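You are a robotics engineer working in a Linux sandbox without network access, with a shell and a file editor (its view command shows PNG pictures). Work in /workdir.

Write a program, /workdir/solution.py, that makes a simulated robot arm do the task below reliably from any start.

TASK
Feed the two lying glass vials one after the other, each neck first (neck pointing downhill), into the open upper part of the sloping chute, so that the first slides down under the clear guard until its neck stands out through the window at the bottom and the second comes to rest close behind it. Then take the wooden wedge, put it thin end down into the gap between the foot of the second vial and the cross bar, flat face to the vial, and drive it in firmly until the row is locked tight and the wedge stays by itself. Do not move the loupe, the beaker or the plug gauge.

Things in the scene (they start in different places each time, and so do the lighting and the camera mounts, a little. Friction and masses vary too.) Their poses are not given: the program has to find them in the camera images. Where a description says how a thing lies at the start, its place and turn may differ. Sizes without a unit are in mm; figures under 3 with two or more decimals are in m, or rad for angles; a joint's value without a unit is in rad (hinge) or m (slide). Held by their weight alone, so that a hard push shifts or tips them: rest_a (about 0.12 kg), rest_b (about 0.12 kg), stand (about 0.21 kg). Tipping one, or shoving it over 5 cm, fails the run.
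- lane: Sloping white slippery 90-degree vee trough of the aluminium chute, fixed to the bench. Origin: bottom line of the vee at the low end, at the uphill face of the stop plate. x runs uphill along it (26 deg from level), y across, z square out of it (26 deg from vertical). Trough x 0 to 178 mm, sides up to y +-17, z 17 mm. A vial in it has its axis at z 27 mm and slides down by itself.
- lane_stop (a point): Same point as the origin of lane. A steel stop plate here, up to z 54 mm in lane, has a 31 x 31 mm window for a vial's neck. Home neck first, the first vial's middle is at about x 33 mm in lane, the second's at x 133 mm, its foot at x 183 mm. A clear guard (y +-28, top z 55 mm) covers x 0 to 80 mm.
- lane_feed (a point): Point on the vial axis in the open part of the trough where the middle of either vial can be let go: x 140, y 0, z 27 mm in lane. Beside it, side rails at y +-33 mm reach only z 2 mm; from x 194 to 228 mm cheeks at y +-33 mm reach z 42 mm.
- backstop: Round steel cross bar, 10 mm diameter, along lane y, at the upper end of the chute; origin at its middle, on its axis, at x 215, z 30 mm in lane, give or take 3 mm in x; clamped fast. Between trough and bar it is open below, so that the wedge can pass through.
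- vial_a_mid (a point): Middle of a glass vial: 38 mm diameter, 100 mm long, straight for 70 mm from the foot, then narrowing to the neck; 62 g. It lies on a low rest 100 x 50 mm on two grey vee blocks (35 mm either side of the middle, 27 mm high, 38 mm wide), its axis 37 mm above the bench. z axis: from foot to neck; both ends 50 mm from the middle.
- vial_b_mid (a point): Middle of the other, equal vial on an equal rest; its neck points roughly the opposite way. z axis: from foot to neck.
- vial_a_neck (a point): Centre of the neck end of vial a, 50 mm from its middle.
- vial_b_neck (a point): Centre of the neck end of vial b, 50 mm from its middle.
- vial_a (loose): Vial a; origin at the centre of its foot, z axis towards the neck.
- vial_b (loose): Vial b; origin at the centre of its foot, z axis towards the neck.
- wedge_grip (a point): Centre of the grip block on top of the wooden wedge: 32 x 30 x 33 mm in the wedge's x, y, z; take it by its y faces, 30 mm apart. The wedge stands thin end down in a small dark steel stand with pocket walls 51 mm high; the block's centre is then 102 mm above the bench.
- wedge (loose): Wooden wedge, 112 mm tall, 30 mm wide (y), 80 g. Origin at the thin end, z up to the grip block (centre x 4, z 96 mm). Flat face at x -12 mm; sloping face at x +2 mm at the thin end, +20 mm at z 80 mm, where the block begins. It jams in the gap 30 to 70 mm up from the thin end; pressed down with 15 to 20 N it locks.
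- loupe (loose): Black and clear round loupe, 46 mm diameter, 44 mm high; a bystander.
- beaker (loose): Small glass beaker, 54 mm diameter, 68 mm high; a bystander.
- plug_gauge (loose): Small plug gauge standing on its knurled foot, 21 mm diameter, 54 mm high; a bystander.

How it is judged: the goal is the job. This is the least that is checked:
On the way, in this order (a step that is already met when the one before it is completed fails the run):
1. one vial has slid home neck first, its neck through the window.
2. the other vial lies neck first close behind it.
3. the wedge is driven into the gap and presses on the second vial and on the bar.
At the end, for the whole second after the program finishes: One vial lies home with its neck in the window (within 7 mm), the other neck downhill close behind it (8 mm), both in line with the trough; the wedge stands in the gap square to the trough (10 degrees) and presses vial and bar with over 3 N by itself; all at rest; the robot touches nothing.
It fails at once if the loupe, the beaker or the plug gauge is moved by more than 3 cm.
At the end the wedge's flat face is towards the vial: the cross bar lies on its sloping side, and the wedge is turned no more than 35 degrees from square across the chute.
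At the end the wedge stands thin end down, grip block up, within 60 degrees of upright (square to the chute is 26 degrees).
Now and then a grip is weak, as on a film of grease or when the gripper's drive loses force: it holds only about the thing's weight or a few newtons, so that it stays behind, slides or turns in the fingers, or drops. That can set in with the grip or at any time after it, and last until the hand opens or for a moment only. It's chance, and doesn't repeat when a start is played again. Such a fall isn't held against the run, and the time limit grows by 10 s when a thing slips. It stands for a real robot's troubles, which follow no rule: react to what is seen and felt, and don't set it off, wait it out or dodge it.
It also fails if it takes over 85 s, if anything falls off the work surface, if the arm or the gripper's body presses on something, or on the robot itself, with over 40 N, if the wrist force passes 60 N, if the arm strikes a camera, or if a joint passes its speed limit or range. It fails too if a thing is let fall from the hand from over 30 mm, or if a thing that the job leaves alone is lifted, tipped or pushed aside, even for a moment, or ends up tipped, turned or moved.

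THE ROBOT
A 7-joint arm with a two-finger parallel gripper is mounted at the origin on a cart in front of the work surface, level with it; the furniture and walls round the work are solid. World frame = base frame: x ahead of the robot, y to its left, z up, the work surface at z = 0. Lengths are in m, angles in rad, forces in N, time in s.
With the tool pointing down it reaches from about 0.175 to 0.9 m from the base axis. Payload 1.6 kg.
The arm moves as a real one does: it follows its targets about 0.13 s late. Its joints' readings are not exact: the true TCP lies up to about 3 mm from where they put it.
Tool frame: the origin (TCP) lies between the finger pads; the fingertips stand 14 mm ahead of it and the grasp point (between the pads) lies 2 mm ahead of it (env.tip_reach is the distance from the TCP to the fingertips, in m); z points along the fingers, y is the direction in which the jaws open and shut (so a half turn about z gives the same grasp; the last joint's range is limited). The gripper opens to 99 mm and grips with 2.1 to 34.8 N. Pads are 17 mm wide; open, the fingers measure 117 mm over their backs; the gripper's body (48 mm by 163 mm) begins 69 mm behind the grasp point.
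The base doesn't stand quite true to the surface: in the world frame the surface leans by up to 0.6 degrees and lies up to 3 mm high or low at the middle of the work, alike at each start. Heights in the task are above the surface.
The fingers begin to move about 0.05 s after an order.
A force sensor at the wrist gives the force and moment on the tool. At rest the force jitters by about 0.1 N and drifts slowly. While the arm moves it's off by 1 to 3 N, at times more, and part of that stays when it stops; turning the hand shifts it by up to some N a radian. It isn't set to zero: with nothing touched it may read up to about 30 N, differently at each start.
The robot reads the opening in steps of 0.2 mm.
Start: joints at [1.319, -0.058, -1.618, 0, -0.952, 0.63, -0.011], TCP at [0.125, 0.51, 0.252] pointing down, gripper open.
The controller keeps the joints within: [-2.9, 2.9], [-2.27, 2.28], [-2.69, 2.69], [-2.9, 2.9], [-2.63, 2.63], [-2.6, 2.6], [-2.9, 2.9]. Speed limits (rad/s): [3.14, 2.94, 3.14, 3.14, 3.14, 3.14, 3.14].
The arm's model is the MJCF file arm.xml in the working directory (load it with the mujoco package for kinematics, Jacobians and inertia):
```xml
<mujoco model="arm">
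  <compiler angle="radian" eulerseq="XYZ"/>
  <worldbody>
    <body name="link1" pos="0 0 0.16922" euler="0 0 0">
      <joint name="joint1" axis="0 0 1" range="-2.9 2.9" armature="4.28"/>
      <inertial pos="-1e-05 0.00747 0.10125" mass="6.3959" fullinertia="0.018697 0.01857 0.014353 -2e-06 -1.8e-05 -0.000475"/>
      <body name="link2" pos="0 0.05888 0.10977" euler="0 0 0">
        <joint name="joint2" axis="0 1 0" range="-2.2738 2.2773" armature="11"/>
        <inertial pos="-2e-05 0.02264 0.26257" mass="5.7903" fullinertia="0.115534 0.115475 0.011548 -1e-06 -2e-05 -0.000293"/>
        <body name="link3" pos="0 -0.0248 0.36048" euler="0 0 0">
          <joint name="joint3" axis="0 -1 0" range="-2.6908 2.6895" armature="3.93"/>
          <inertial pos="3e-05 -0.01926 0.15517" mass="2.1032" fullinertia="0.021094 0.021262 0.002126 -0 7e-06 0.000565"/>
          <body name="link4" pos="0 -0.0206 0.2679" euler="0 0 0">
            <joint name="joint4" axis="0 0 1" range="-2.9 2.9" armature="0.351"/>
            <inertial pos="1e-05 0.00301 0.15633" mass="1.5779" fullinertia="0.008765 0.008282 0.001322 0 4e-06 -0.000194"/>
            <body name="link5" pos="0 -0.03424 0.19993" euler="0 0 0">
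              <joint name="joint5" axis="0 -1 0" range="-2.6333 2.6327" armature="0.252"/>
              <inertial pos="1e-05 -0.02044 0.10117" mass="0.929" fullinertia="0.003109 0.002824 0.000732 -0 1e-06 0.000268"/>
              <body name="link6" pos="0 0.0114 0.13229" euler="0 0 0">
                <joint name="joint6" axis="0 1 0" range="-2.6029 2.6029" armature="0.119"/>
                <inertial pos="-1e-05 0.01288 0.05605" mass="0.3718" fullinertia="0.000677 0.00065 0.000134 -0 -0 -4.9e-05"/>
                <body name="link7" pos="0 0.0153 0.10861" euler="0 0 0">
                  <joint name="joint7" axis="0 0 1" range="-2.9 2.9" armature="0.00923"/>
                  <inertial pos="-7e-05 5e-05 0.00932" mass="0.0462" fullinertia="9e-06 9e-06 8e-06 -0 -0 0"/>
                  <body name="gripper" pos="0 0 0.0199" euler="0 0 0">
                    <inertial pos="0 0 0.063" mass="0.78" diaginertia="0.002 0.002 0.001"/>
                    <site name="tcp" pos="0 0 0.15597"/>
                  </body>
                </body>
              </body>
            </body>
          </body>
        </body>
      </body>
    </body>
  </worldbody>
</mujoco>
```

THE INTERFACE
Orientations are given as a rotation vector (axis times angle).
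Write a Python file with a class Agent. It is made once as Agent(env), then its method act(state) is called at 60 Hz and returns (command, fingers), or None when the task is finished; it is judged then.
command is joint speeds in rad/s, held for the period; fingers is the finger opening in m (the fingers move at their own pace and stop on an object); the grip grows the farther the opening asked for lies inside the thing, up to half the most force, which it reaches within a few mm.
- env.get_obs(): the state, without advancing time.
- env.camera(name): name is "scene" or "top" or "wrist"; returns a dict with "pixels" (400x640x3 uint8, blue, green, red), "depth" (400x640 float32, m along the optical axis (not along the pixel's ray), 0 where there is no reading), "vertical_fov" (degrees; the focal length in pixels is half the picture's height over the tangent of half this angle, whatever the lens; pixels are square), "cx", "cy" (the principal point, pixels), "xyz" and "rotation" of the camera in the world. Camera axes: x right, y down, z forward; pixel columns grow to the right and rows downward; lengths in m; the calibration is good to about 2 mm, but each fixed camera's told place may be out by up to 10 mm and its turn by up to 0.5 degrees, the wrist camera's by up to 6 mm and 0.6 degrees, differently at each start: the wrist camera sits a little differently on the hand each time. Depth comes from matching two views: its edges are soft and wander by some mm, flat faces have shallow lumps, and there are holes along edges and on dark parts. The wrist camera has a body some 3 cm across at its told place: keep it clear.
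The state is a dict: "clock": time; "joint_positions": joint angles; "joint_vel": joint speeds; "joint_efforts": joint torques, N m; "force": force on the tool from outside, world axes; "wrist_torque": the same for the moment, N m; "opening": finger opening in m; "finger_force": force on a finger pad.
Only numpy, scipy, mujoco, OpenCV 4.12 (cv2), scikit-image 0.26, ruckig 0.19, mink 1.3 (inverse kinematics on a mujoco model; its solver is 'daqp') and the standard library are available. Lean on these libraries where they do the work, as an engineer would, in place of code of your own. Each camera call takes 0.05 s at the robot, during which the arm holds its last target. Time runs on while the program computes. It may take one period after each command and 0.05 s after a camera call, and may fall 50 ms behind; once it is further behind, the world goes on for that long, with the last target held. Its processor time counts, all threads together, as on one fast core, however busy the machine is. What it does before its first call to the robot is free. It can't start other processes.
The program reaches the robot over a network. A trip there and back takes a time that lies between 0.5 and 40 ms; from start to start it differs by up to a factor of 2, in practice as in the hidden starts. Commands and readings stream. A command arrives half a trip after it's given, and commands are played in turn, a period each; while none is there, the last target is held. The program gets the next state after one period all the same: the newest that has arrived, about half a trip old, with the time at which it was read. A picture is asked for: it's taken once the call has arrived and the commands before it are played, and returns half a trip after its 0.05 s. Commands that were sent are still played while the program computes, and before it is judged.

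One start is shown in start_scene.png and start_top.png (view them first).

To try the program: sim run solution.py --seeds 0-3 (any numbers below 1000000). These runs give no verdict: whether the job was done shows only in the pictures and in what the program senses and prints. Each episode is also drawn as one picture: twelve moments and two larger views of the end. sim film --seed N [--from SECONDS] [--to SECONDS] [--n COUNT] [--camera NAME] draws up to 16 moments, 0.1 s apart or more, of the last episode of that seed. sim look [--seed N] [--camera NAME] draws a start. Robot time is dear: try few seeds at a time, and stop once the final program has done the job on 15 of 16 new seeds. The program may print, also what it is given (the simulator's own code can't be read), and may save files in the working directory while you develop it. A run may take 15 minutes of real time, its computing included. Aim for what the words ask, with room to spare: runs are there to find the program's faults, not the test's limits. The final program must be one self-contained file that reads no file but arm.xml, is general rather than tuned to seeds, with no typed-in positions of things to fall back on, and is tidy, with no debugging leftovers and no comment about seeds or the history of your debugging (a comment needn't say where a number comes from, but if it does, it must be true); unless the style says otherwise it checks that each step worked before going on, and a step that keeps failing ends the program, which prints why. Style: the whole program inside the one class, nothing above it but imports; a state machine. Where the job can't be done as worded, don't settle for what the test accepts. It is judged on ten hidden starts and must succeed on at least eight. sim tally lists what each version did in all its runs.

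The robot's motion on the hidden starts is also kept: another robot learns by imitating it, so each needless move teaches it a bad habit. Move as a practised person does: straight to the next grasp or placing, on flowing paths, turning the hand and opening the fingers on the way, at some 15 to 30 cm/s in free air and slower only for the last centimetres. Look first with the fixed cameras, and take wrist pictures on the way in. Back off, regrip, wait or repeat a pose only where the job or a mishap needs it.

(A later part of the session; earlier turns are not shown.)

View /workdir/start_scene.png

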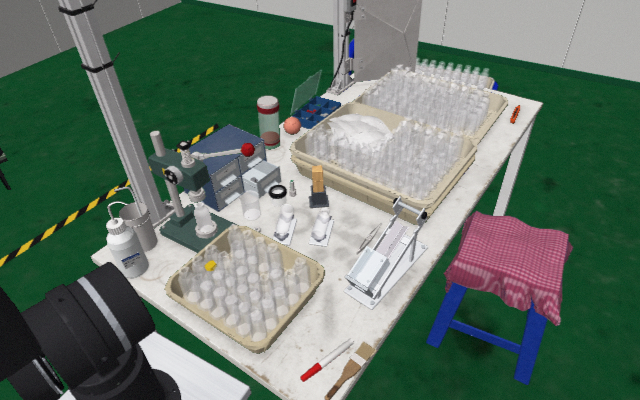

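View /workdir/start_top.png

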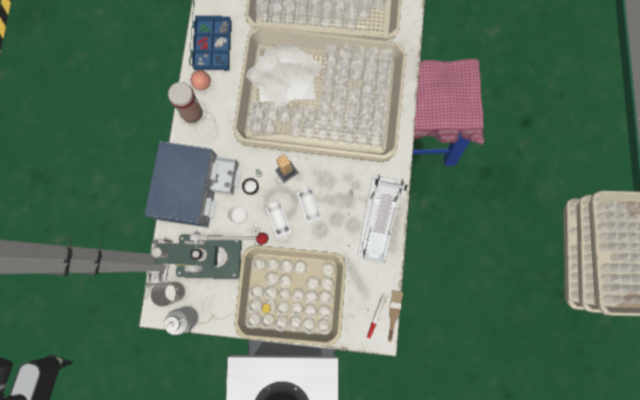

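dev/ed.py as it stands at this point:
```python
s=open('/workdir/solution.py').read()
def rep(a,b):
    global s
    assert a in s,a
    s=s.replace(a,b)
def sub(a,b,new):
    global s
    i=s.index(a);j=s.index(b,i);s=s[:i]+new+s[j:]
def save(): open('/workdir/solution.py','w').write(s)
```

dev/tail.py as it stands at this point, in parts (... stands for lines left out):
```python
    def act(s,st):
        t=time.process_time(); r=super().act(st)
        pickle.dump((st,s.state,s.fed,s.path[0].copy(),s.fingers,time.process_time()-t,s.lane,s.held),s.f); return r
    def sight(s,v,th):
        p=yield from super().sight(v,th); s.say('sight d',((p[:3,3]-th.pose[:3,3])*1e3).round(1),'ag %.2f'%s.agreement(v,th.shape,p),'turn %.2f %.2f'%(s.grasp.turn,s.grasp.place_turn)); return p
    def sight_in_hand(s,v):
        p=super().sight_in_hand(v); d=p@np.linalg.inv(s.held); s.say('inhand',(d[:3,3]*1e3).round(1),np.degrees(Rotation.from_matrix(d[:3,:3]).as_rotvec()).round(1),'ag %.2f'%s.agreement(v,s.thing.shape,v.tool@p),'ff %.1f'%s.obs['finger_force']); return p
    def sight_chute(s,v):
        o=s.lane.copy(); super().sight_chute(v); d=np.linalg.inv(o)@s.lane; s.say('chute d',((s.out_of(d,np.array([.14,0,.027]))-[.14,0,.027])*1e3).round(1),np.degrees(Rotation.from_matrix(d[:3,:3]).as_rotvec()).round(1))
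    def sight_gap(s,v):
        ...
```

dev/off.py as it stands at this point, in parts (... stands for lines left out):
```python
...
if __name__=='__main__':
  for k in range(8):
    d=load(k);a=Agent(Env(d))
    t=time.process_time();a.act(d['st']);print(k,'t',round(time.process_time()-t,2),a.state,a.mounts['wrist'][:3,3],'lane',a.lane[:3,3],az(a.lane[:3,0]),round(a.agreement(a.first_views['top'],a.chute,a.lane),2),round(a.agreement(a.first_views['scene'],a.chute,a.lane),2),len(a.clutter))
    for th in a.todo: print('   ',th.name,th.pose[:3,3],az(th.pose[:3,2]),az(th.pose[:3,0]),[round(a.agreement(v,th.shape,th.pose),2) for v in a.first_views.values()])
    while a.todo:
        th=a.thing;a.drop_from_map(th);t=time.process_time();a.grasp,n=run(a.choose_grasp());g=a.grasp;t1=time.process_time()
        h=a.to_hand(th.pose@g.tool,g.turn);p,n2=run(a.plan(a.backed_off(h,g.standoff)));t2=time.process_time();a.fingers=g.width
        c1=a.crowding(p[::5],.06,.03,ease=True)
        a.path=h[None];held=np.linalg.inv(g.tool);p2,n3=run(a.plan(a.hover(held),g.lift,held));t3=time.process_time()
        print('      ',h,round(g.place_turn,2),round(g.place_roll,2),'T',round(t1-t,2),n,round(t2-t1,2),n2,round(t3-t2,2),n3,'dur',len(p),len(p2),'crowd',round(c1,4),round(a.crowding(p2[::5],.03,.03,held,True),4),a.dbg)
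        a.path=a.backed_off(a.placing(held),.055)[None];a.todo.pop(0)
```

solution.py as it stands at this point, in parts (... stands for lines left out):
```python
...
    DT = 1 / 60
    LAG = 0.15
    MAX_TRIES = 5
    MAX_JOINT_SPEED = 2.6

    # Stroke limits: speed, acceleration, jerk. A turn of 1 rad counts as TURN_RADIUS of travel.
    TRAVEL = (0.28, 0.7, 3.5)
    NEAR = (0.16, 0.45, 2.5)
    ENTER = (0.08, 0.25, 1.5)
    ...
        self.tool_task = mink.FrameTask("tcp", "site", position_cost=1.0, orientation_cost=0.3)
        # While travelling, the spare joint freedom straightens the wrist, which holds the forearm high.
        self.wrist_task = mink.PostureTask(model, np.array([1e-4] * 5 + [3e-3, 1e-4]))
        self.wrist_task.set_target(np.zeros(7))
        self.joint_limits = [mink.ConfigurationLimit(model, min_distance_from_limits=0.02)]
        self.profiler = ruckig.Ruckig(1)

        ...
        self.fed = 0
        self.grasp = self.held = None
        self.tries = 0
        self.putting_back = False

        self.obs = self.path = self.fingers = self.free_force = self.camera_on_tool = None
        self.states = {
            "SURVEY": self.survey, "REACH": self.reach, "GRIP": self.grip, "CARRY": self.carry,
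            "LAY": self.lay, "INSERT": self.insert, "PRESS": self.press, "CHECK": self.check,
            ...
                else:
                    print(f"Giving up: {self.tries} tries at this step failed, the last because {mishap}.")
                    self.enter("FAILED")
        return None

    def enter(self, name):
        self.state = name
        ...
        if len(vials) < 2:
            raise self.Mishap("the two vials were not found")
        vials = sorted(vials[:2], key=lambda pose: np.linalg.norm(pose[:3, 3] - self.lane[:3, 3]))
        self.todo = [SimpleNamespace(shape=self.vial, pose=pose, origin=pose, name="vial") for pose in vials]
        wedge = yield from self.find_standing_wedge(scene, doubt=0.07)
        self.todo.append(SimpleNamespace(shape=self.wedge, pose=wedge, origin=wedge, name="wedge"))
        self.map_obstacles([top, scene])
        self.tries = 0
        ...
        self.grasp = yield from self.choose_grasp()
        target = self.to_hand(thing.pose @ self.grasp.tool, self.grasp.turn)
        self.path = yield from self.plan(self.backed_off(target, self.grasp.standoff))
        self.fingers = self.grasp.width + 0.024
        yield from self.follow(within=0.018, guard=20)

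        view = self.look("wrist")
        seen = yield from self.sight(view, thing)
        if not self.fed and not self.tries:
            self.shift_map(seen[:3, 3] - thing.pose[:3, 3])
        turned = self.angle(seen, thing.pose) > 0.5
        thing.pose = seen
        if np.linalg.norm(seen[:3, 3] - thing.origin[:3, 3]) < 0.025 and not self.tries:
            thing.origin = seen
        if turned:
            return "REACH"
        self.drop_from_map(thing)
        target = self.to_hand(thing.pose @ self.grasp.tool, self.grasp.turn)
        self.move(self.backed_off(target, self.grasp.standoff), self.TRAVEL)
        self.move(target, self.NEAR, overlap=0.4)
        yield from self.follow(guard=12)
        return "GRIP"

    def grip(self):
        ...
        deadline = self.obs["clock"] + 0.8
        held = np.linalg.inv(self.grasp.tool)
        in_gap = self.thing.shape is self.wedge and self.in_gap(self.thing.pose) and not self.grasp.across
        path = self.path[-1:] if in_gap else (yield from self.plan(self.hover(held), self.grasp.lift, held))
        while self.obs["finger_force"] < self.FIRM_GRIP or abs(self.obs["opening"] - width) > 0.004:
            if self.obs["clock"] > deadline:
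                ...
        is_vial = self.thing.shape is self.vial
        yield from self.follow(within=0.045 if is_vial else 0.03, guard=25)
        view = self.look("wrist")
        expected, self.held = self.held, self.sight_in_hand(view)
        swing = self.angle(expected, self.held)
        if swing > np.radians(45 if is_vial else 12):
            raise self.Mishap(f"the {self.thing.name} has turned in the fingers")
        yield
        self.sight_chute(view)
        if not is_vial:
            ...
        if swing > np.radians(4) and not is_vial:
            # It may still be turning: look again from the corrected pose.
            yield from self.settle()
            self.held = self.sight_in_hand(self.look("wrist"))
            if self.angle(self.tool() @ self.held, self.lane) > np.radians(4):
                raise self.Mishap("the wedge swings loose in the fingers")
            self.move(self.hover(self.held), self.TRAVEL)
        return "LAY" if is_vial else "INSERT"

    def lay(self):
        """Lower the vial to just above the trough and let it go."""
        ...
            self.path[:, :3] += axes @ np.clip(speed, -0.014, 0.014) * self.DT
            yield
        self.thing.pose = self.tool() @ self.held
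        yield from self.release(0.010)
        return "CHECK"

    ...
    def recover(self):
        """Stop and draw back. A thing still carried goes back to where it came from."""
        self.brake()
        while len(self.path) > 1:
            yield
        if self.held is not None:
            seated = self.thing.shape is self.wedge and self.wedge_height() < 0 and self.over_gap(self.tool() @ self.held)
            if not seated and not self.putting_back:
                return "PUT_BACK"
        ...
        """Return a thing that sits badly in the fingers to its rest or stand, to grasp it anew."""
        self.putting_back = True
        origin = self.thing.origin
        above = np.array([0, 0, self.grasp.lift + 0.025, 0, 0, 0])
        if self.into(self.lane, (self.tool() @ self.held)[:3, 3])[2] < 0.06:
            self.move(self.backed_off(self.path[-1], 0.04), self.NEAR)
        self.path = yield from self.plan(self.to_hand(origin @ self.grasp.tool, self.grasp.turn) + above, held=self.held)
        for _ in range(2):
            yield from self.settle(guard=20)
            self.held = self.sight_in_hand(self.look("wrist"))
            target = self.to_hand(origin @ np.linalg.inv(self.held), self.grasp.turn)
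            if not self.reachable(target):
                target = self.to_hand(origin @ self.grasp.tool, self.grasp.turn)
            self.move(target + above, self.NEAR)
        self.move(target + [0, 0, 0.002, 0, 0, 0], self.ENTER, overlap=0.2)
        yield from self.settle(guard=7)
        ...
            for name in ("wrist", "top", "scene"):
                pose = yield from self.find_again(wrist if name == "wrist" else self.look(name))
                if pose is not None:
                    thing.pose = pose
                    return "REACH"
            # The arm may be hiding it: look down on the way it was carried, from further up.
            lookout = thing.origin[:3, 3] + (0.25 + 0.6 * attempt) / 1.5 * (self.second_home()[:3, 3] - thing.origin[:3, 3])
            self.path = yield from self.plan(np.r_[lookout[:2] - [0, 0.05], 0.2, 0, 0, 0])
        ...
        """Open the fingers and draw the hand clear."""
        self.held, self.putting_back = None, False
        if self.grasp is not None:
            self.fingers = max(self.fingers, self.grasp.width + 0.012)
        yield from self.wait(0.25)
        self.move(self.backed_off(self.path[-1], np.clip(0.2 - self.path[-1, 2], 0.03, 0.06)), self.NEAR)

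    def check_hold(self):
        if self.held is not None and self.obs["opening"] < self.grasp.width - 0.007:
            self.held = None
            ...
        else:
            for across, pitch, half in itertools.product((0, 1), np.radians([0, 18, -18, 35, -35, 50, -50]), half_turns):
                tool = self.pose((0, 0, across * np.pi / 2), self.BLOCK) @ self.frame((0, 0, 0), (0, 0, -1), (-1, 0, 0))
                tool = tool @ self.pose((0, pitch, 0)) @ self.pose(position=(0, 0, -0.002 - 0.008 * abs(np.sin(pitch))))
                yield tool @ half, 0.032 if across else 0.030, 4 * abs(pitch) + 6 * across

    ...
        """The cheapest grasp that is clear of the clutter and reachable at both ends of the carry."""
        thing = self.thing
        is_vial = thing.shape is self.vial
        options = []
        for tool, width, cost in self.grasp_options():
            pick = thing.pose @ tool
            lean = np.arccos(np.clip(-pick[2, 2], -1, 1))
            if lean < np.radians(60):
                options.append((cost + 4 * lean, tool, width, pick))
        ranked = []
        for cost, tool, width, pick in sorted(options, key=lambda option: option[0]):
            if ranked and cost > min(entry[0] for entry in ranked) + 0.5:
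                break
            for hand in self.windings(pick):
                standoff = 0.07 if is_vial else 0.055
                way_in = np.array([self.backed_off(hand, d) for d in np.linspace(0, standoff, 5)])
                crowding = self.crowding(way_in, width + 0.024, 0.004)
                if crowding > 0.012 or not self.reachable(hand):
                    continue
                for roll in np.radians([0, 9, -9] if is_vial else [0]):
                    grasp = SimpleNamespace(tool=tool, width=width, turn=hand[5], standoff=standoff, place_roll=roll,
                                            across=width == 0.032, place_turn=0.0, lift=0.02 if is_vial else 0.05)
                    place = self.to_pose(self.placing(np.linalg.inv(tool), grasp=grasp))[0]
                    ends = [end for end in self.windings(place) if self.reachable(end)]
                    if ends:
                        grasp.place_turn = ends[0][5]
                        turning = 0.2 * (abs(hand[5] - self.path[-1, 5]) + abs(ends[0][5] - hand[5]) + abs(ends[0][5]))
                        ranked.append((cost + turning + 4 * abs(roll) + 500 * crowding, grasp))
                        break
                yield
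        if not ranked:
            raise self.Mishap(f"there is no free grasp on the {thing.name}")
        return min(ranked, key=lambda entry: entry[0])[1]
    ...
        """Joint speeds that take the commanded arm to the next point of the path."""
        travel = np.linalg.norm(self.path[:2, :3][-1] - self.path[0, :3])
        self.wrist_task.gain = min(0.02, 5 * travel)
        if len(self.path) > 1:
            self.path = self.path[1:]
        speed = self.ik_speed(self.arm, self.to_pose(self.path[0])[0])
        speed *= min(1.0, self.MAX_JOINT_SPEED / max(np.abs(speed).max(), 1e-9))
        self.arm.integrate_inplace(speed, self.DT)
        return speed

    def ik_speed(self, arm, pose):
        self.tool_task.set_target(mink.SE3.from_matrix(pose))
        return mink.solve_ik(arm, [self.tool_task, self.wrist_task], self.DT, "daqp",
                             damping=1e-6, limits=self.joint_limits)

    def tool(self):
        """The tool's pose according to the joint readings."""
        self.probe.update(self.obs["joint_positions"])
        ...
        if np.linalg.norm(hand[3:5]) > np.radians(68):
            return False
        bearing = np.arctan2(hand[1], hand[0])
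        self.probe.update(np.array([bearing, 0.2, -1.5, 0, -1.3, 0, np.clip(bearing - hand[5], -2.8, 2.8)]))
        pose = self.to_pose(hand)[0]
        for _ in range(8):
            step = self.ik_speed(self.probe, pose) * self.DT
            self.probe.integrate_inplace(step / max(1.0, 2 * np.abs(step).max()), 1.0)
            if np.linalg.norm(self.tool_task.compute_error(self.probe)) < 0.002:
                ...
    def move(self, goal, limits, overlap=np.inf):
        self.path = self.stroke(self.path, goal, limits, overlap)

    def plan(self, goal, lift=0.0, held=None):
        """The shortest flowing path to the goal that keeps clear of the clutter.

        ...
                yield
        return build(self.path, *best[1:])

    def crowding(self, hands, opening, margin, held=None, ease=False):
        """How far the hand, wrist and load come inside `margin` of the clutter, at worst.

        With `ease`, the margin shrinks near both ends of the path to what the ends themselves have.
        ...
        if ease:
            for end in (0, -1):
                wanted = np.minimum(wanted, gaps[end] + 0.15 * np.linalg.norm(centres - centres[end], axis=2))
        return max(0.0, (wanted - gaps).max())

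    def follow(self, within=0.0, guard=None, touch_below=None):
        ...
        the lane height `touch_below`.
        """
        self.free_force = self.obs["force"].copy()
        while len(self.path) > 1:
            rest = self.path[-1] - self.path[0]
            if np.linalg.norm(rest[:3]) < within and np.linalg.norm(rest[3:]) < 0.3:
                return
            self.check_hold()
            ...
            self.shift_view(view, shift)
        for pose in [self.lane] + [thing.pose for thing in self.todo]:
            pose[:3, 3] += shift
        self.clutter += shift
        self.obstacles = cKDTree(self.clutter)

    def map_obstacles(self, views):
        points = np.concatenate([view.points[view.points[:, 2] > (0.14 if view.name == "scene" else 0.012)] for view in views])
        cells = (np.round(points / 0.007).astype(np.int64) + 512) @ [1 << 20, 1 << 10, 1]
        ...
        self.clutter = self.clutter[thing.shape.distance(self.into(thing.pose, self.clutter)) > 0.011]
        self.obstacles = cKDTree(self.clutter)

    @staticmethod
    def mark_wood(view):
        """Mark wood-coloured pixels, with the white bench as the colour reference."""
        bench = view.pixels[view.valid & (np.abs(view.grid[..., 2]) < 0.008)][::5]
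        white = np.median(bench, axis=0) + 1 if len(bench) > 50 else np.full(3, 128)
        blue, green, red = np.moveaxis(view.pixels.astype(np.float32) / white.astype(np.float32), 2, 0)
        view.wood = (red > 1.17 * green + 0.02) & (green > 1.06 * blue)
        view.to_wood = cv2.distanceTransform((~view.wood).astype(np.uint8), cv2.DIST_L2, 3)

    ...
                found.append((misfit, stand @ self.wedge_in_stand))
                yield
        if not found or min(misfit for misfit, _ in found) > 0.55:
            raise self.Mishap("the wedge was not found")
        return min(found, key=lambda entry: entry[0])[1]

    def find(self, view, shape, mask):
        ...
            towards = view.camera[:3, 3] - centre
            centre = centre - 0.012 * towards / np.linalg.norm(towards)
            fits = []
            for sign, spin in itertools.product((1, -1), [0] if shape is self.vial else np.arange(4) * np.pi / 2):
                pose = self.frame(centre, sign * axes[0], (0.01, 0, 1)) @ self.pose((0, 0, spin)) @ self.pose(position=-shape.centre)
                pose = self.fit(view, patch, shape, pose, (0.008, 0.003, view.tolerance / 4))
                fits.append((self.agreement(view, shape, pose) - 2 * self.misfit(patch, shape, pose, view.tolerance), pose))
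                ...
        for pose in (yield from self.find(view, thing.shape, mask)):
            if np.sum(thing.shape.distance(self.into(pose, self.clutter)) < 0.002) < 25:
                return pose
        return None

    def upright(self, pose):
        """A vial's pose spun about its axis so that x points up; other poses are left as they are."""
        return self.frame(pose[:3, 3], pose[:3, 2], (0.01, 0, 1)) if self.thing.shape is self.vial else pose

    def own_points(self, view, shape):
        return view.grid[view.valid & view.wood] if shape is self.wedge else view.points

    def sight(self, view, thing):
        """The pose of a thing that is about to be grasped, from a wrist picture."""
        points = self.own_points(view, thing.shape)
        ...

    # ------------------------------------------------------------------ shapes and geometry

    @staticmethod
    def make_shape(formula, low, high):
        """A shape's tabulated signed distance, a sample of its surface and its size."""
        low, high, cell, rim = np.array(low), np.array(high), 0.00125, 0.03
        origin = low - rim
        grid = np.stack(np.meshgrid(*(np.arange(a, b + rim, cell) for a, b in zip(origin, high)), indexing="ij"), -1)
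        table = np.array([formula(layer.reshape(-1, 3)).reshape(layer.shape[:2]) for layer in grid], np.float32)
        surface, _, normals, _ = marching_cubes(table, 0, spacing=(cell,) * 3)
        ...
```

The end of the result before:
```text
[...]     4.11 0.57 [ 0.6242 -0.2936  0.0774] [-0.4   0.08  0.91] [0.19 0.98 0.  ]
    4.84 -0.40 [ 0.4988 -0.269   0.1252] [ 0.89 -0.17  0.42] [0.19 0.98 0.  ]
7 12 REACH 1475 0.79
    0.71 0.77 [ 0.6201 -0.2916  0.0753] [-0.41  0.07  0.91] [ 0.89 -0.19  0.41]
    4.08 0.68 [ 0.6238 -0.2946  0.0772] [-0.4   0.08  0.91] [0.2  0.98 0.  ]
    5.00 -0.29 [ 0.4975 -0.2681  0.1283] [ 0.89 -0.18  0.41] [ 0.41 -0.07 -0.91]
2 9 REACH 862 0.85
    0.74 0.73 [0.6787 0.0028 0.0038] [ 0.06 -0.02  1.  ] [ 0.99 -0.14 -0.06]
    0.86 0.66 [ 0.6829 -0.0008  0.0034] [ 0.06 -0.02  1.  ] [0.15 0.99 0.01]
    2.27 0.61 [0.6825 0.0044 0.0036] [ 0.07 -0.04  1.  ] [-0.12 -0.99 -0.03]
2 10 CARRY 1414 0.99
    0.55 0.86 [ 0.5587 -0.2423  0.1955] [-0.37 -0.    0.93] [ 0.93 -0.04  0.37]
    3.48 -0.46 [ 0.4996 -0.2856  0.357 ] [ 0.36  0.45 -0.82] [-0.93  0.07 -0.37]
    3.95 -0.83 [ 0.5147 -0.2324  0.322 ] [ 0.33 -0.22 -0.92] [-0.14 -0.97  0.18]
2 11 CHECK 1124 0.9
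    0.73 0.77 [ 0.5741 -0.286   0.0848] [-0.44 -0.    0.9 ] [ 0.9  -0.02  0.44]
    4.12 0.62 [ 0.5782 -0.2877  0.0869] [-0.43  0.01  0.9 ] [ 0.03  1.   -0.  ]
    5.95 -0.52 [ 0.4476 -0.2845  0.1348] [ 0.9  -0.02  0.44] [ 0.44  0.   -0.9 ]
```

```bash
cd /workdir/dev; cat > e5.py <<'E'
from ed import *
# ---- finding
sub("            fits = []\n            for sign, spin","    def upright(self",'''            starts = [self.frame(centre, sign * axes[0], (0.01, 0, 1)) @ self.pose((0, 0, spin)) @ self.pose(position=-shape.centre)
                      for sign in (1, -1) for spin in ([0] if shape is self.vial else np.arange(4) * np.pi / 2)]
            found.append((yield from self.best_fit(view, patch, shape, starts)))
        return [pose for _, pose in sorted(found, key=lambda entry: entry[0]) if self.explains(view, shape, pose)]

    def best_fit(self, view, points, shape, starts, free=None):
        """The best of the fits from several starts, after its error."""
        fits = []
        for start in starts:
            pose = self.fit(view, points, shape, start, (0.007, 0.003, view.tolerance / 4), free)
            if shape is self.wedge:
                error = self.wedge_error(view, pose, points)
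            else:
                error = 2 * self.misfit(points, shape, pose, view.tolerance) - self.agreement(view, shape, pose)
            fits.append((error, pose))
            yield
        return min(fits, key=lambda entry: entry[0])

    def explains(self, view, shape, pose):
        """Whether the picture shows the shape at that pose, and little else right round it."""
        points = self.own_points(view, shape)
        local = self.into(pose, points)
        near = points[(shape.distance(local) < 0.010) & ((points[:, 2] > pose[2, 3]) | (shape is self.wedge))]
        return self.agreement(view, shape, pose) > 0.3 and self.misfit(near, shape, pose, view.tolerance) < 0.42

    def find_again(self, view):
        """The pose of a lost thing, or None. The likely places are tried first."""
        thing = self.thing
        if view.name == "wrist":
            places = [thing.origin, thing.pose]
            if thing.shape is self.wedge:
                places.insert(0, self.lane @ self.pose(position=(self.foot_x - self.FLAT_X, 0, self.jam_height() + 0.01)))
            for place in places:
                pose = yield from self.sight(view, place)
                if pose is not None and np.linalg.norm(self.into(place, self.out_of(pose, thing.shape.centre)) - thing.shape.centre) < 0.03:
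                    return pose
        mask = view.valid & (view.grid[..., 2] > 0.008) & (view.grid[..., 2] < 0.24)
        if thing.shape is self.wedge:
            mask &= view.wood
        else:
            points = view.grid[mask]
            mask[mask] = (points[:, 2] > 0.018) & np.isinf(self.obstacles.query(points, distance_upper_bound=0.009)[0])
        for pose in (yield from self.find(view, thing.shape, mask)):
            if np.sum(thing.shape.distance(self.into(pose, self.clutter)) < 0.002) < 25:
                return pose
        return None

''')
sub("    def upright(self","    def own_points","")
sub("    def sight(self","    def sight_chute",'''    def sight(self, view, guess):
        """The pose of the thing to be grasped, near a guess, from a wrist picture; None if it is not there."""
        shape = self.thing.shape
        points = self.own_points(view, shape)
        points = points[np.linalg.norm(points - self.out_of(guess, shape.centre), axis=1) < 0.085]
        if len(points) < 100:
            return None
        if shape is self.vial:
            points = points[(self.into(guess, points)[:, 0] > -0.003) & (points[:, 2] > 0.012)]
            pose = self.fit(view, points, shape, guess, (0.008, 0.003, 0.001))
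            if self.agreement(view, shape, pose) < 0.7:
                _, pose = yield from self.best_fit(view, points, shape, [pose, pose @ self.pose((np.pi, 0, 0))])
        elif guess[2, 2] > 0.98 and guess[2, 3] < 0.015:
            pose = yield from self.find_standing_wedge(view)
            pose = None if pose is None else self.fit(view, points, shape, pose, (0.002, 0.001))
        elif self.over_gap(guess):
            backwards = self.pose(position=(self.FLAT_X + self.THIN_END / 2, 0, 0))
            backwards = backwards @ self.pose((0, 0, np.pi)) @ self.pose((0, -np.arctan(self.TAPER), 0)) @ np.linalg.inv(backwards)
            _, pose = yield from self.best_fit(view, points, shape, [guess, guess @ backwards])
        else:
            poses = yield from self.find(view, shape, view.valid & view.wood)
            _, pose = yield from self.best_fit(view, points, shape, [guess] + poses[:1])
        return pose if pose is not None and self.explains(view, shape, pose) else None

    def sight_in_hand(self, view):
        """The pose of the held thing in the tool frame, or None. The pads let it slide and swing only."""
        shape = self.thing.shape
        points = self.own_points(view, shape)
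        local = self.into(view.tool, points)
        points = points[(np.abs(local[:, 1]) < 0.022) & (np.linalg.norm(local, axis=1) < 0.125)]
        x, y, z = self.held[:3, :3]
        free = np.array([np.r_[x, 0, 0, 0], np.r_[z, 0, 0, 0], np.r_[0, 0, 0, y]])
        pose = self.fit(view, points, shape, view.tool @ self.held, (0.004, 0.001), free)
        if self.agreement(view, shape, pose) < 0.78:
            starts = [pose] + [view.tool @ self.pose((0, swing, 0)) @ self.held for swing in np.radians([25, -25, 55, -55, 85, -85])]
            if shape is self.wedge:
                starts.append(pose @ self.pose((0, 0, np.pi), self.BLOCK) @ self.pose(position=-self.BLOCK))
            _, pose = yield from self.best_fit(view, points, shape, starts, free)
        between_pads = shape.distance(self.into(pose, view.tool[None, :3, 3]))[0] < 0.008
        return np.linalg.inv(view.tool) @ pose if between_pads and self.agreement(view, shape, pose) > 0.25 else None

''')
rep('''            raise self.Mishap("the wedge was not found")
        return min(found''','''            return None
        return min(found''')
rep('''        self.todo.append(Simple''','''        if wedge is None:
            raise self.Mishap("the wedge was not found")
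        self.todo.append(Simple''')
rep('origin=pose, name="vial")','origin=pose, name="vial", bad_grasps=[])');rep('origin=wedge, name="wedge")','origin=wedge, name="wedge", bad_grasps=[])')
rep('''        seen = yield from self.sight(view, thing)
''','''        seen = yield from self.sight(view, thing.pose)
        if seen is None:
            raise self.Mishap(f"the {thing.name} is not where it was seen")
''')
rep('''        if turned:
            return "REACH"
        self.drop_from_map(thing)
''','''        if turned:
            raise self.Mishap(f"the {thing.name} lies the other way round")
        self.drop_from_map(thing)
''')
rep("        self.fingers = self.grasp.width + 0.024\n","        self.fingers = self.grasp.width + self.grasp.room\n")
rep('''        yield from self.follow(guard=12)
''','''        thing.bad_grasps.append(self.grasp.number)
        yield from self.follow(guard=12)
        thing.bad_grasps.pop()
''')
rep("self.plan(self.hover(held), self.grasp.lift, held))","self.plan(self.hover(held), self.lift(), held))")
rep('''        expected, self.held = self.held, self.sight_in_hand(view)
        swing = self.angle(expected, self.held)
        if swing > np.radians(45 if is_vial else 12):
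            raise self.Mishap(f"the {self.thing.name} has turned in the fingers")
''','''        swing = yield from self.update_held(view)
        if swing > np.radians(45 if is_vial else 12):
            raise self.Mishap(f"the {self.thing.name} has turned in the fingers")
''')
rep('''            self.held = self.sight_in_hand(self.look("wrist"))
            if self.angle(self.tool() @ self.held, self.lane) > np.radians(4):
''','''            if (yield from self.update_held(self.look("wrist"))) > np.radians(4):
''')
rep('''    def check_hold(self):''','''    def update_held(self, view):
        """Measure the thing in the hand; returns the angle it has turned by, infinite if it is not seen."""
        held = yield from self.sight_in_hand(view)
        if held is None:
            return np.inf
        swing, self.held = self.angle(self.held, held), held
        return swing

    def lift(self):
        """The straight move that frees the thing from where it lies."""
        pose = self.thing.pose
        x, y, z = self.into(self.lane, pose[:3, 3])
        if self.thing.shape is self.wedge and pose[2, 2] > 0.7:
            return pose[:3, 2] * (0.05 - z if self.over_gap(pose) else 0.05)
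        in_chute = 0 < x < 0.23 and abs(y) < 0.03 and z > 0
        return 0.03 * self.lane[:3, 2] if in_chute else np.array([0, 0, 0.02])

    def check_hold(self):''')
rep("above = np.array([0, 0, self.grasp.lift + 0.025, 0, 0, 0])","above = np.array([0, 0, 0.05 if self.thing.shape is self.vial else 0.07, 0, 0, 0])")
rep('''            self.held = self.sight_in_hand(self.look("wrist"))
            target = self.to_hand(origin @ np.linalg.inv(self.held), self.grasp.turn)
            if not self.reachable(target):
                target = self.to_hand(origin @ self.grasp.tool, self.grasp.turn)
            self.move(target + above, self.NEAR)
''','''            swing = yield from self.update_held(self.look("wrist"))
            target = self.to_hand(origin @ np.linalg.inv(self.held))
            if not self.reachable(target):
                target = self.to_hand(origin @ self.pose((0, 0, np.pi)) @ np.linalg.inv(self.held))
            if not self.reachable(target):
                target = np.r_[target[:3], self.path[-1, 3:]]
            self.path = yield from self.plan(target + above, held=self.held)
            if swing < np.radians(3):
                break
''')
rep("self.plan(self.to_hand(origin @ self.grasp.tool, self.grasp.turn) + above, held=self.held)","self.plan(self.to_hand(origin @ self.grasp.tool) + above, held=self.held)")
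rep('''        while len(self.path) > 1:
            yield
        if self.held is not None:
''','''        yield from self.wait(0.35)
        if self.held is not None and self.obs["opening"] > self.grasp.width - 0.004:
''')
rep('''                    thing.pose = pose
                    return "REACH"''','''                    thing.pose = pose
                    self.map_obstacles([wrist], self.clutter)
                    return "REACH"''')
sub("    def map_obstacles","    @staticmethod\n    def mark_wood",'''    def map_obstacles(self, views, known=np.empty((0, 3))):
        """Thin the views to a cloud of clutter. The scene camera adds only what stands tall."""
        points = np.concatenate([known] + [view.points[view.points[:, 2] > (0.14 if view.name == "scene" else 0.012)]
                                           for view in views])
        cells = (np.round(points / 0.007).astype(np.int64) + 512) @ [1 << 20, 1 << 10, 1]
        points = points[np.unique(cells, return_index=True)[1]]
        supported = np.isfinite(cKDTree(points).query(points, [5], distance_upper_bound=0.014)[0][:, 0])
        self.clutter = points[supported & (self.chute.distance(self.into(self.lane, points)) > 0.01)]

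    def drop_from_map(self, thing):
        """Take the thing out of the clutter. The chute's thin parts come from its model."""
        self.clutter = self.clutter[thing.shape.distance(self.into(thing.pose, self.clutter)) > 0.011]
        parts = [self.clutter, self.out_of(self.lane, self.chute.surface)]
        if self.fed == 2:
            parts.append(self.out_of(self.second_home(), self.vial.surface[:500]))
        self.obstacles = cKDTree(np.concatenate(parts))

''')
rep('''        self.clutter += shift
        self.obstacles = cKDTree(self.clutter)
''','''        self.clutter += shift
''')
# ---- grasps
rep("-0.002 - 0.008 * abs(np.sin(pitch))","-0.005 - 0.005 * abs(np.sin(pitch))")
sub("        options = []\n        for tool, width, cost","        if not ranked:",'''        options = []
        for number, ((tool, width, cost), room) in enumerate(itertools.product(self.grasp_options(), (0.024, 0.011))):
            lean = np.arccos(np.clip(-(thing.pose @ tool)[2, 2], -1, 1))
            if lean < np.radians(60):
                cost += 4 * lean + (room < 0.02) + 3 * thing.bad_grasps.count(number)
                options.append(SimpleNamespace(number=number, tool=tool, width=width, room=room, cost=cost,
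                                               across=width == 0.032, standoff=0.07 if is_vial else 0.055))
        ranked = []
        for option in sorted(options, key=lambda option: option.cost):
            if ranked and option.cost > min(entry[0] for entry in ranked):
                break
            for hand in self.windings(thing.pose @ option.tool):
                way_in = np.array([self.backed_off(hand, d) for d in np.linspace(0, option.standoff, 6)])
                crowding = self.crowding(way_in, option.width + option.room, 0.003)
                if crowding > 0.008 or not self.reachable(hand):
                    continue
                for roll in np.radians([0, 9, -9] if is_vial else [0]):
                    grasp = SimpleNamespace(**vars(option), turn=hand[5], place_roll=roll, place_turn=0.0)
                    place = self.to_pose(self.placing(np.linalg.inv(grasp.tool), grasp=grasp))[0]
                    ends = [end[5] for end in self.windings(place) if self.reachable(end)]
                    if ends:
                        grasp.place_turn = ends[0]
                        turning = abs(hand[5] - self.path[-1, 5]) + abs(ends[0] - hand[5]) + abs(ends[0])
                        ranked.append((grasp.cost + 0.08 * turning + 2 * abs(roll) + 500 * crowding, grasp))
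                        break
                yield
''')
rep("yield from self.release(0.010)","yield from self.release(0.008)")
rep("self.grasp.width + 0.012)","self.grasp.width + 0.009)")
# ---- planning
sub("    def plan(self","    def crowding",'''    def plan(self, goal, lift=None, held=None):
        """The shortest flowing path to the goal that keeps clear of the clutter.

        With `lift`, the hand first moves along that vector, and rises on while it sets off.
        """
        start = self.path[-1]
        chord = goal - start
        side = np.array([-chord[1], chord[0], 0]) / max(np.hypot(*chord[:2]), 1e-6)
        free = 0.0 if lift is None else np.linalg.norm(lift)
        rises = [max(chord[2] * share, free + 0.035) for share in (0.7, 1.0, 0.4)] if free else [0.0]
        bends = itertools.product((0.5, 0.72, 1.0, 0.15), (0, 0.06, -0.06, 0.12, -0.12, 0.18, -0.18), (0, 0.04, 0.09, 0.16))
        bends = [None] + sorted((bend for bend in bends if any(bend[1:])),
                                key=lambda bend: np.hypot(*bend[1:]) + 0.15 * (bend[0] in (1.0, 0.15)))

        def build(rise, bend):
            path, origin, overlap = self.path, start, 0.45
            if rise:
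                origin = start + np.r_[lift * rise / free, 0, 0, 0]
                path, overlap = self.stroke(path, origin, self.TRAVEL), np.inf
            if bend is None:
                return self.stroke(path, goal, self.TRAVEL, overlap, free)
            via = origin + bend[0] * (goal - origin) + np.r_[bend[1] * side + [0, 0, bend[2]], 0, 0, 0]
            return self.stroke(self.stroke(path, via, self.TRAVEL, overlap, free), goal, self.TRAVEL, 0.6)

        best = (np.inf, None, None)
        for count, (bend, rise) in enumerate(itertools.product(bends, rises)):
            crowding = self.crowding(build(rise, bend)[::4], self.fingers, 0.03, held, ease=True)
            best = min(best, (crowding, rise, bend), key=lambda entry: entry[0])
            # The longer the search, the less spare room is asked for.
            if best[0] < min(0.006 + 1e-4 * count, 0.016):
                break
            if count % 3 == 2:
                yield
        if best[0] > 0.028:
            raise self.Mishap("there is no clear way")
        return build(*best[1:])

''')
rep("        return max(0.0, (wanted - gaps).max())","        stretch = np.linalg.norm(wrist[:, 2] - self.STRETCH_CENTRE, axis=1).max() - self.MAX_STRETCH\n        return max(0.0, (wanted - gaps).max(), stretch)")
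rep('''come inside `margin` of the clutter, at worst.''','''come inside `margin` of the clutter, or beyond reach.''')
rep("    MAX_JOINT_SPEED = 2.6\n","    MAX_JOINT_SPEED = 2.6\n    # Joint 6 stays within this ball, so that the elbow keeps some bend.\n    STRETCH_CENTRE, MAX_STRETCH = np.array([0, 0, 0.17]), 0.81\n")
rep("        self.wrist_task.set_target(np.zeros(7))\n","")
rep('''        self.tool_task.set_target(mink.SE3.from_matrix(pose))
''','''        self.tool_task.set_target(mink.SE3.from_matrix(pose))
        self.wrist_task.set_target(np.eye(7)[5] * self.wrist_bend(pose))
''')
rep('''    def tool(self):''','''    @staticmethod
    def wrist_bend(pose):
        """Joint 6 is kept straight, unless the hand points back towards the base."""
        inward = -pose[:2, 2] @ pose[:2, 3] / np.linalg.norm(pose[:2, 3])
        return 1.5 * np.arcsin(np.clip(inward, 0, 0.8))

    def tool(self):''')
rep('''        self.probe.update(np.array([bearing, 0.2, -1.5, 0, -1.3, 0, np.clip(bearing - hand[5], -2.8, 2.8)]))
        pose = self.to_pose(hand)[0]
        for _ in range(8):''','''        pose = self.to_pose(hand)[0]
        self.probe.update(np.array([bearing, 0.2, -1.5, 0, -1.3, self.wrist_bend(pose), np.clip(bearing - hand[5], -2.8, 2.8)]))
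        for _ in range(10):''')
rep('''        if len(self.path) > 1:
            self.path = self.path[1:]
''','''        if len(self.path) > 1 and self.speed_held % 3 == 0:
            self.path = self.path[1:]
''')
rep('''        speed *= min(1.0, self.MAX_JOINT_SPEED / max(np.abs(speed).max(), 1e-9))
''','''        # When a joint cannot keep up, the path slows down rather than the hand leaving it.
        excess = np.abs(speed).max() / self.MAX_JOINT_SPEED
        self.speed_held = self.speed_held + 1 if excess > 1.2 else 0
        speed /= max(1.0, excess)
''')
rep("        self.putting_back = False\n\n","        self.putting_back = False\n        self.speed_held = 0\n\n")
save()
t=open('tail.py').read()
a=t.index("    def sight(s");b=t.index("    def sight_chute")
t=t[:a]+'''    def sight(s,v,g):
        p=yield from super().sight(v,g)
        if p is None: s.say('sight none')
        else: s.say('sight d',((p[:3,3]-g[:3,3])*1e3).round(1),'ag %.2f'%s.agreement(v,s.thing.shape,p),'turn %.2f %.2f'%(s.grasp.turn,s.grasp.place_turn),s.grasp.number)
        return p
    def sight_in_hand(s,v):
        p=yield from super().sight_in_hand(v)
        if p is None: s.say('inhand none'); return p
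        d=p@np.linalg.inv(s.held); s.say('inhand',(d[:3,3]*1e3).round(1),np.degrees(Rotation.from_matrix(d[:3,:3]).as_rotvec()).round(1),'ag %.2f'%s.agreement(v,s.thing.shape,v.tool@p),'ff %.1f'%s.obs['finger_force']); return p
'''+t[b:]
open('tail.py','w').write(t)
t=open('off.py').read().replace("a.act(d['st']);","a.act(d['st']);run(a.routine);").replace("g.lift,held","a.lift(),held").replace(",a.dbg)",",g.number)").replace("a.todo.pop(0)","a.todo.pop(0);a.fed+=1").replace("p[::5]","p[::4]").replace("p2[::5]","p2[::4]")
open('off.py','w').write(t)
E
python e5.py; cd ..; python dev/off.py | sed 's/np.float64//g' | grep -v "^    [vw]"
```

```text
0 t 0.81 SURVEY [-0.0027  0.0023  0.0024] lane [ 0.4269 -0.2753  0.0321] ((-17.0), (26.0)) 0.06 0.16 12291
       [ 0.5709 -0.1084  0.0409  0.0084 -0.0539  0.1263] -0.3 0.0 T 0.07 2 0.28 14 0.03 1 dur 225 108 crowd 0.0019 0.0059 0
       [ 0.5542 -0.011   0.0411  0.0161  0.0572 -0.3093] -3.44 0.0 T 0.08 1 0.01 0 0.04 1 dur 102 149 crowd 0.0 0.0047 2
       [ 0.7072 -0.0129  0.1073 -0.0091  0.0516  0.1748] -0.3 0.0 T 0.04 1 0.01 0 0.03 1 dur 143 144 crowd 0.0005 0.0032 0
1 t 1.36 SURVEY [-0.0017 -0.0037  0.0017] lane [ 0.3806 -0.2629  0.032 ] ((-2.3), (26.0)) 0.01 0.22 12595
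       [ 0.5506 -0.0792  0.0393 -0.0107  0.0573 -2.9369] -0.04 0.0 T 0.09 2 0.35 14 0.06 1 dur 216 153 crowd 0.0103 0.0052 0
       [ 0.5469  0.018   0.0405  0.0159 -0.0646  0.2504] -0.04 0.0 T 0.08 1 0.01 0 0.08 2 dur 102 125 crowd 0.0 0.0067 0
       [ 0.6867  0.0127  0.1087  0.0084  0.0517 -0.161 ] -0.04 0.0 T 0.04 1 0.02 0 0.07 2 dur 116 145 crowd 0.0052 0.0025 0
2 t 1.1 SURVEY [0.0008 0.0006 0.0033] lane [ 0.3896 -0.2838  0.0311] ((-8.1), (26.0)) 0.04 0.13 12206
       [ 0.5309 -0.1408  0.0395  0.027  -0.0927  0.2714] -0.14 0.0 T 0.09 2 0.14 9 0.02 1 dur 218 99 crowd 0.0 0.0041 0
       [ 0.5377 -0.0282  0.0404 -0.0479  0.1296 -2.7854] -0.14 0.0 T 0.06 2 0.0 0 2.19 109 dur 129 149 crowd 0.0 0.018 0
       [ 0.6949 -0.0863  0.1061 -0.0007  0.0524  0.0137] -0.14 0.0 T 0.02 1 0.01 0 0.03 2 dur 106 135 crowd 0.0047 0.0008 0
3 t 1.16 SURVEY [-0.0039  0.0012  0.0004] lane [ 0.4043 -0.2737  0.0305] ((-16.2), (26.0)) 0.09 0.08 12082
       [ 0.5595 -0.1158  0.039   0.0045  0.0514 -0.0738] -3.42 0.0 T 0.08 1 0.24 14 0.04 1 dur 225 157 crowd 0.0007 0.005 2
       [ 0.575   0.0154  0.0399  0.0157 -0.0533  0.2545] -0.28 0.0 T 0.07 1 0.01 0 0.05 1 dur 145 129 crowd 0.0 0.0045 0
       [ 0.6871 -0.0469  0.1059 -0.01    0.0514  0.1927] -0.28 0.0 T 0.03 1 0.01 0 0.03 1 dur 109 138 crowd 0.0006 0.0039 0
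4 t 0.95 SURVEY [ 0.0016  0.0005 -0.0039] lane [ 0.4092 -0.2478  0.0278] ((-16.6), (26.0)) 0.12 0.1 12397
       [ 0.5472 -0.0806  0.0408  0.0279 -0.0511  0.4553] -0.29 0.0 T 0.05 2 0.26 22 0.02 1 dur 229 108 crowd 0.0077 0.0055 0
       [ 0.5358  0.0107  0.0404 -0.0083  0.0305  0.2964] -3.43 0.0 T 0.06 1 0.0 0 0.02 1 dur 101 167 crowd 0.0 0.0047 2
       [ 0.6818 -0.0917  0.1049  0.0021  0.0523 -0.0408] -0.29 0.0 T 0.02 1 0.01 0 0.02 1 dur 137 126 crowd 0.0018 0.004 0
5 t 0.87 SURVEY [ 0.0047  0.0018 -0.0013] lane [ 0.4502 -0.2539  0.0288] ((-11.8), (26.0)) 0.19 0.09 12407
       [ 0.556  -0.1116  0.04   -0.0021 -0.0059 -0.0378] -0.21 0.0 T 0.04 1 0.17 14 0.02 1 dur 223 101 crowd 0.0 0.0035 0
       [ 0.5403 -0.0159  0.0392  0.0102  0.0561 -0.2222] -3.35 0.0 T 0.05 1 0.0 0 0.01 0 dur 94 149 crowd 0.0 0.0059 2
       [ 0.6841 -0.093   0.1063  0.0052  0.0521 -0.0993] -0.21 0.0 T 0.02 1 0.01 0 0.02 1 dur 133 122 crowd 0.0005 0.002 0
6 t 0.73 SURVEY [0.0005 0.0023 0.0051] lane [ 0.4278 -0.258   0.0297] ((-10.9), (26.0)) 0.19 0.02 12374
       [ 0.5514 -0.1389  0.0399 -0.0264  0.0926 -2.8704] -0.19 0.0 T 0.05 2 0.12 9 0.02 0 dur 221 142 crowd 0.0 0.0056 0
       [ 0.5374 -0.0139  0.0385 -0.0575 -0.0697 -0.5868] -0.19 0.0 T 0.06 2 0.0 0 0.04 1 dur 96 119 crowd 0.0005 0.0042 0
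       [ 0.6749 -0.0655  0.1072  0.0067  0.0519 -0.1282] -0.19 0.0 T 0.03 1 0.01 0 0.03 1 dur 99 128 crowd 0.0 0.0036 0
7 t 0.92 SURVEY [ 0.0004 -0.0014  0.0021] lane [ 0.4368 -0.2541  0.0275] ((-12.0), (26.0)) 0.18 0.04 12195
       [ 0.5535 -0.1276  0.0401 -0.0261  0.0773 -2.7796] -0.21 0.0 T 0.05 2 0.15 9 0.01 0 dur 219 139 crowd 0.0002 0.0045 0
       [ 0.5717 -0.0054  0.0395  0.0172 -0.0542  0.2903] -0.21 0.0 T 0.06 2 0.01 0 0.03 1 dur 97 121 crowd 0.0 0.0058 0
       [ 0.6821 -0.1234  0.1032  0.0037  0.0522 -0.0716] -0.21 0.0 T 0.03 1 0.01 0 0.03 1 dur 90 118 crowd 0.0003 0.0028 0
```

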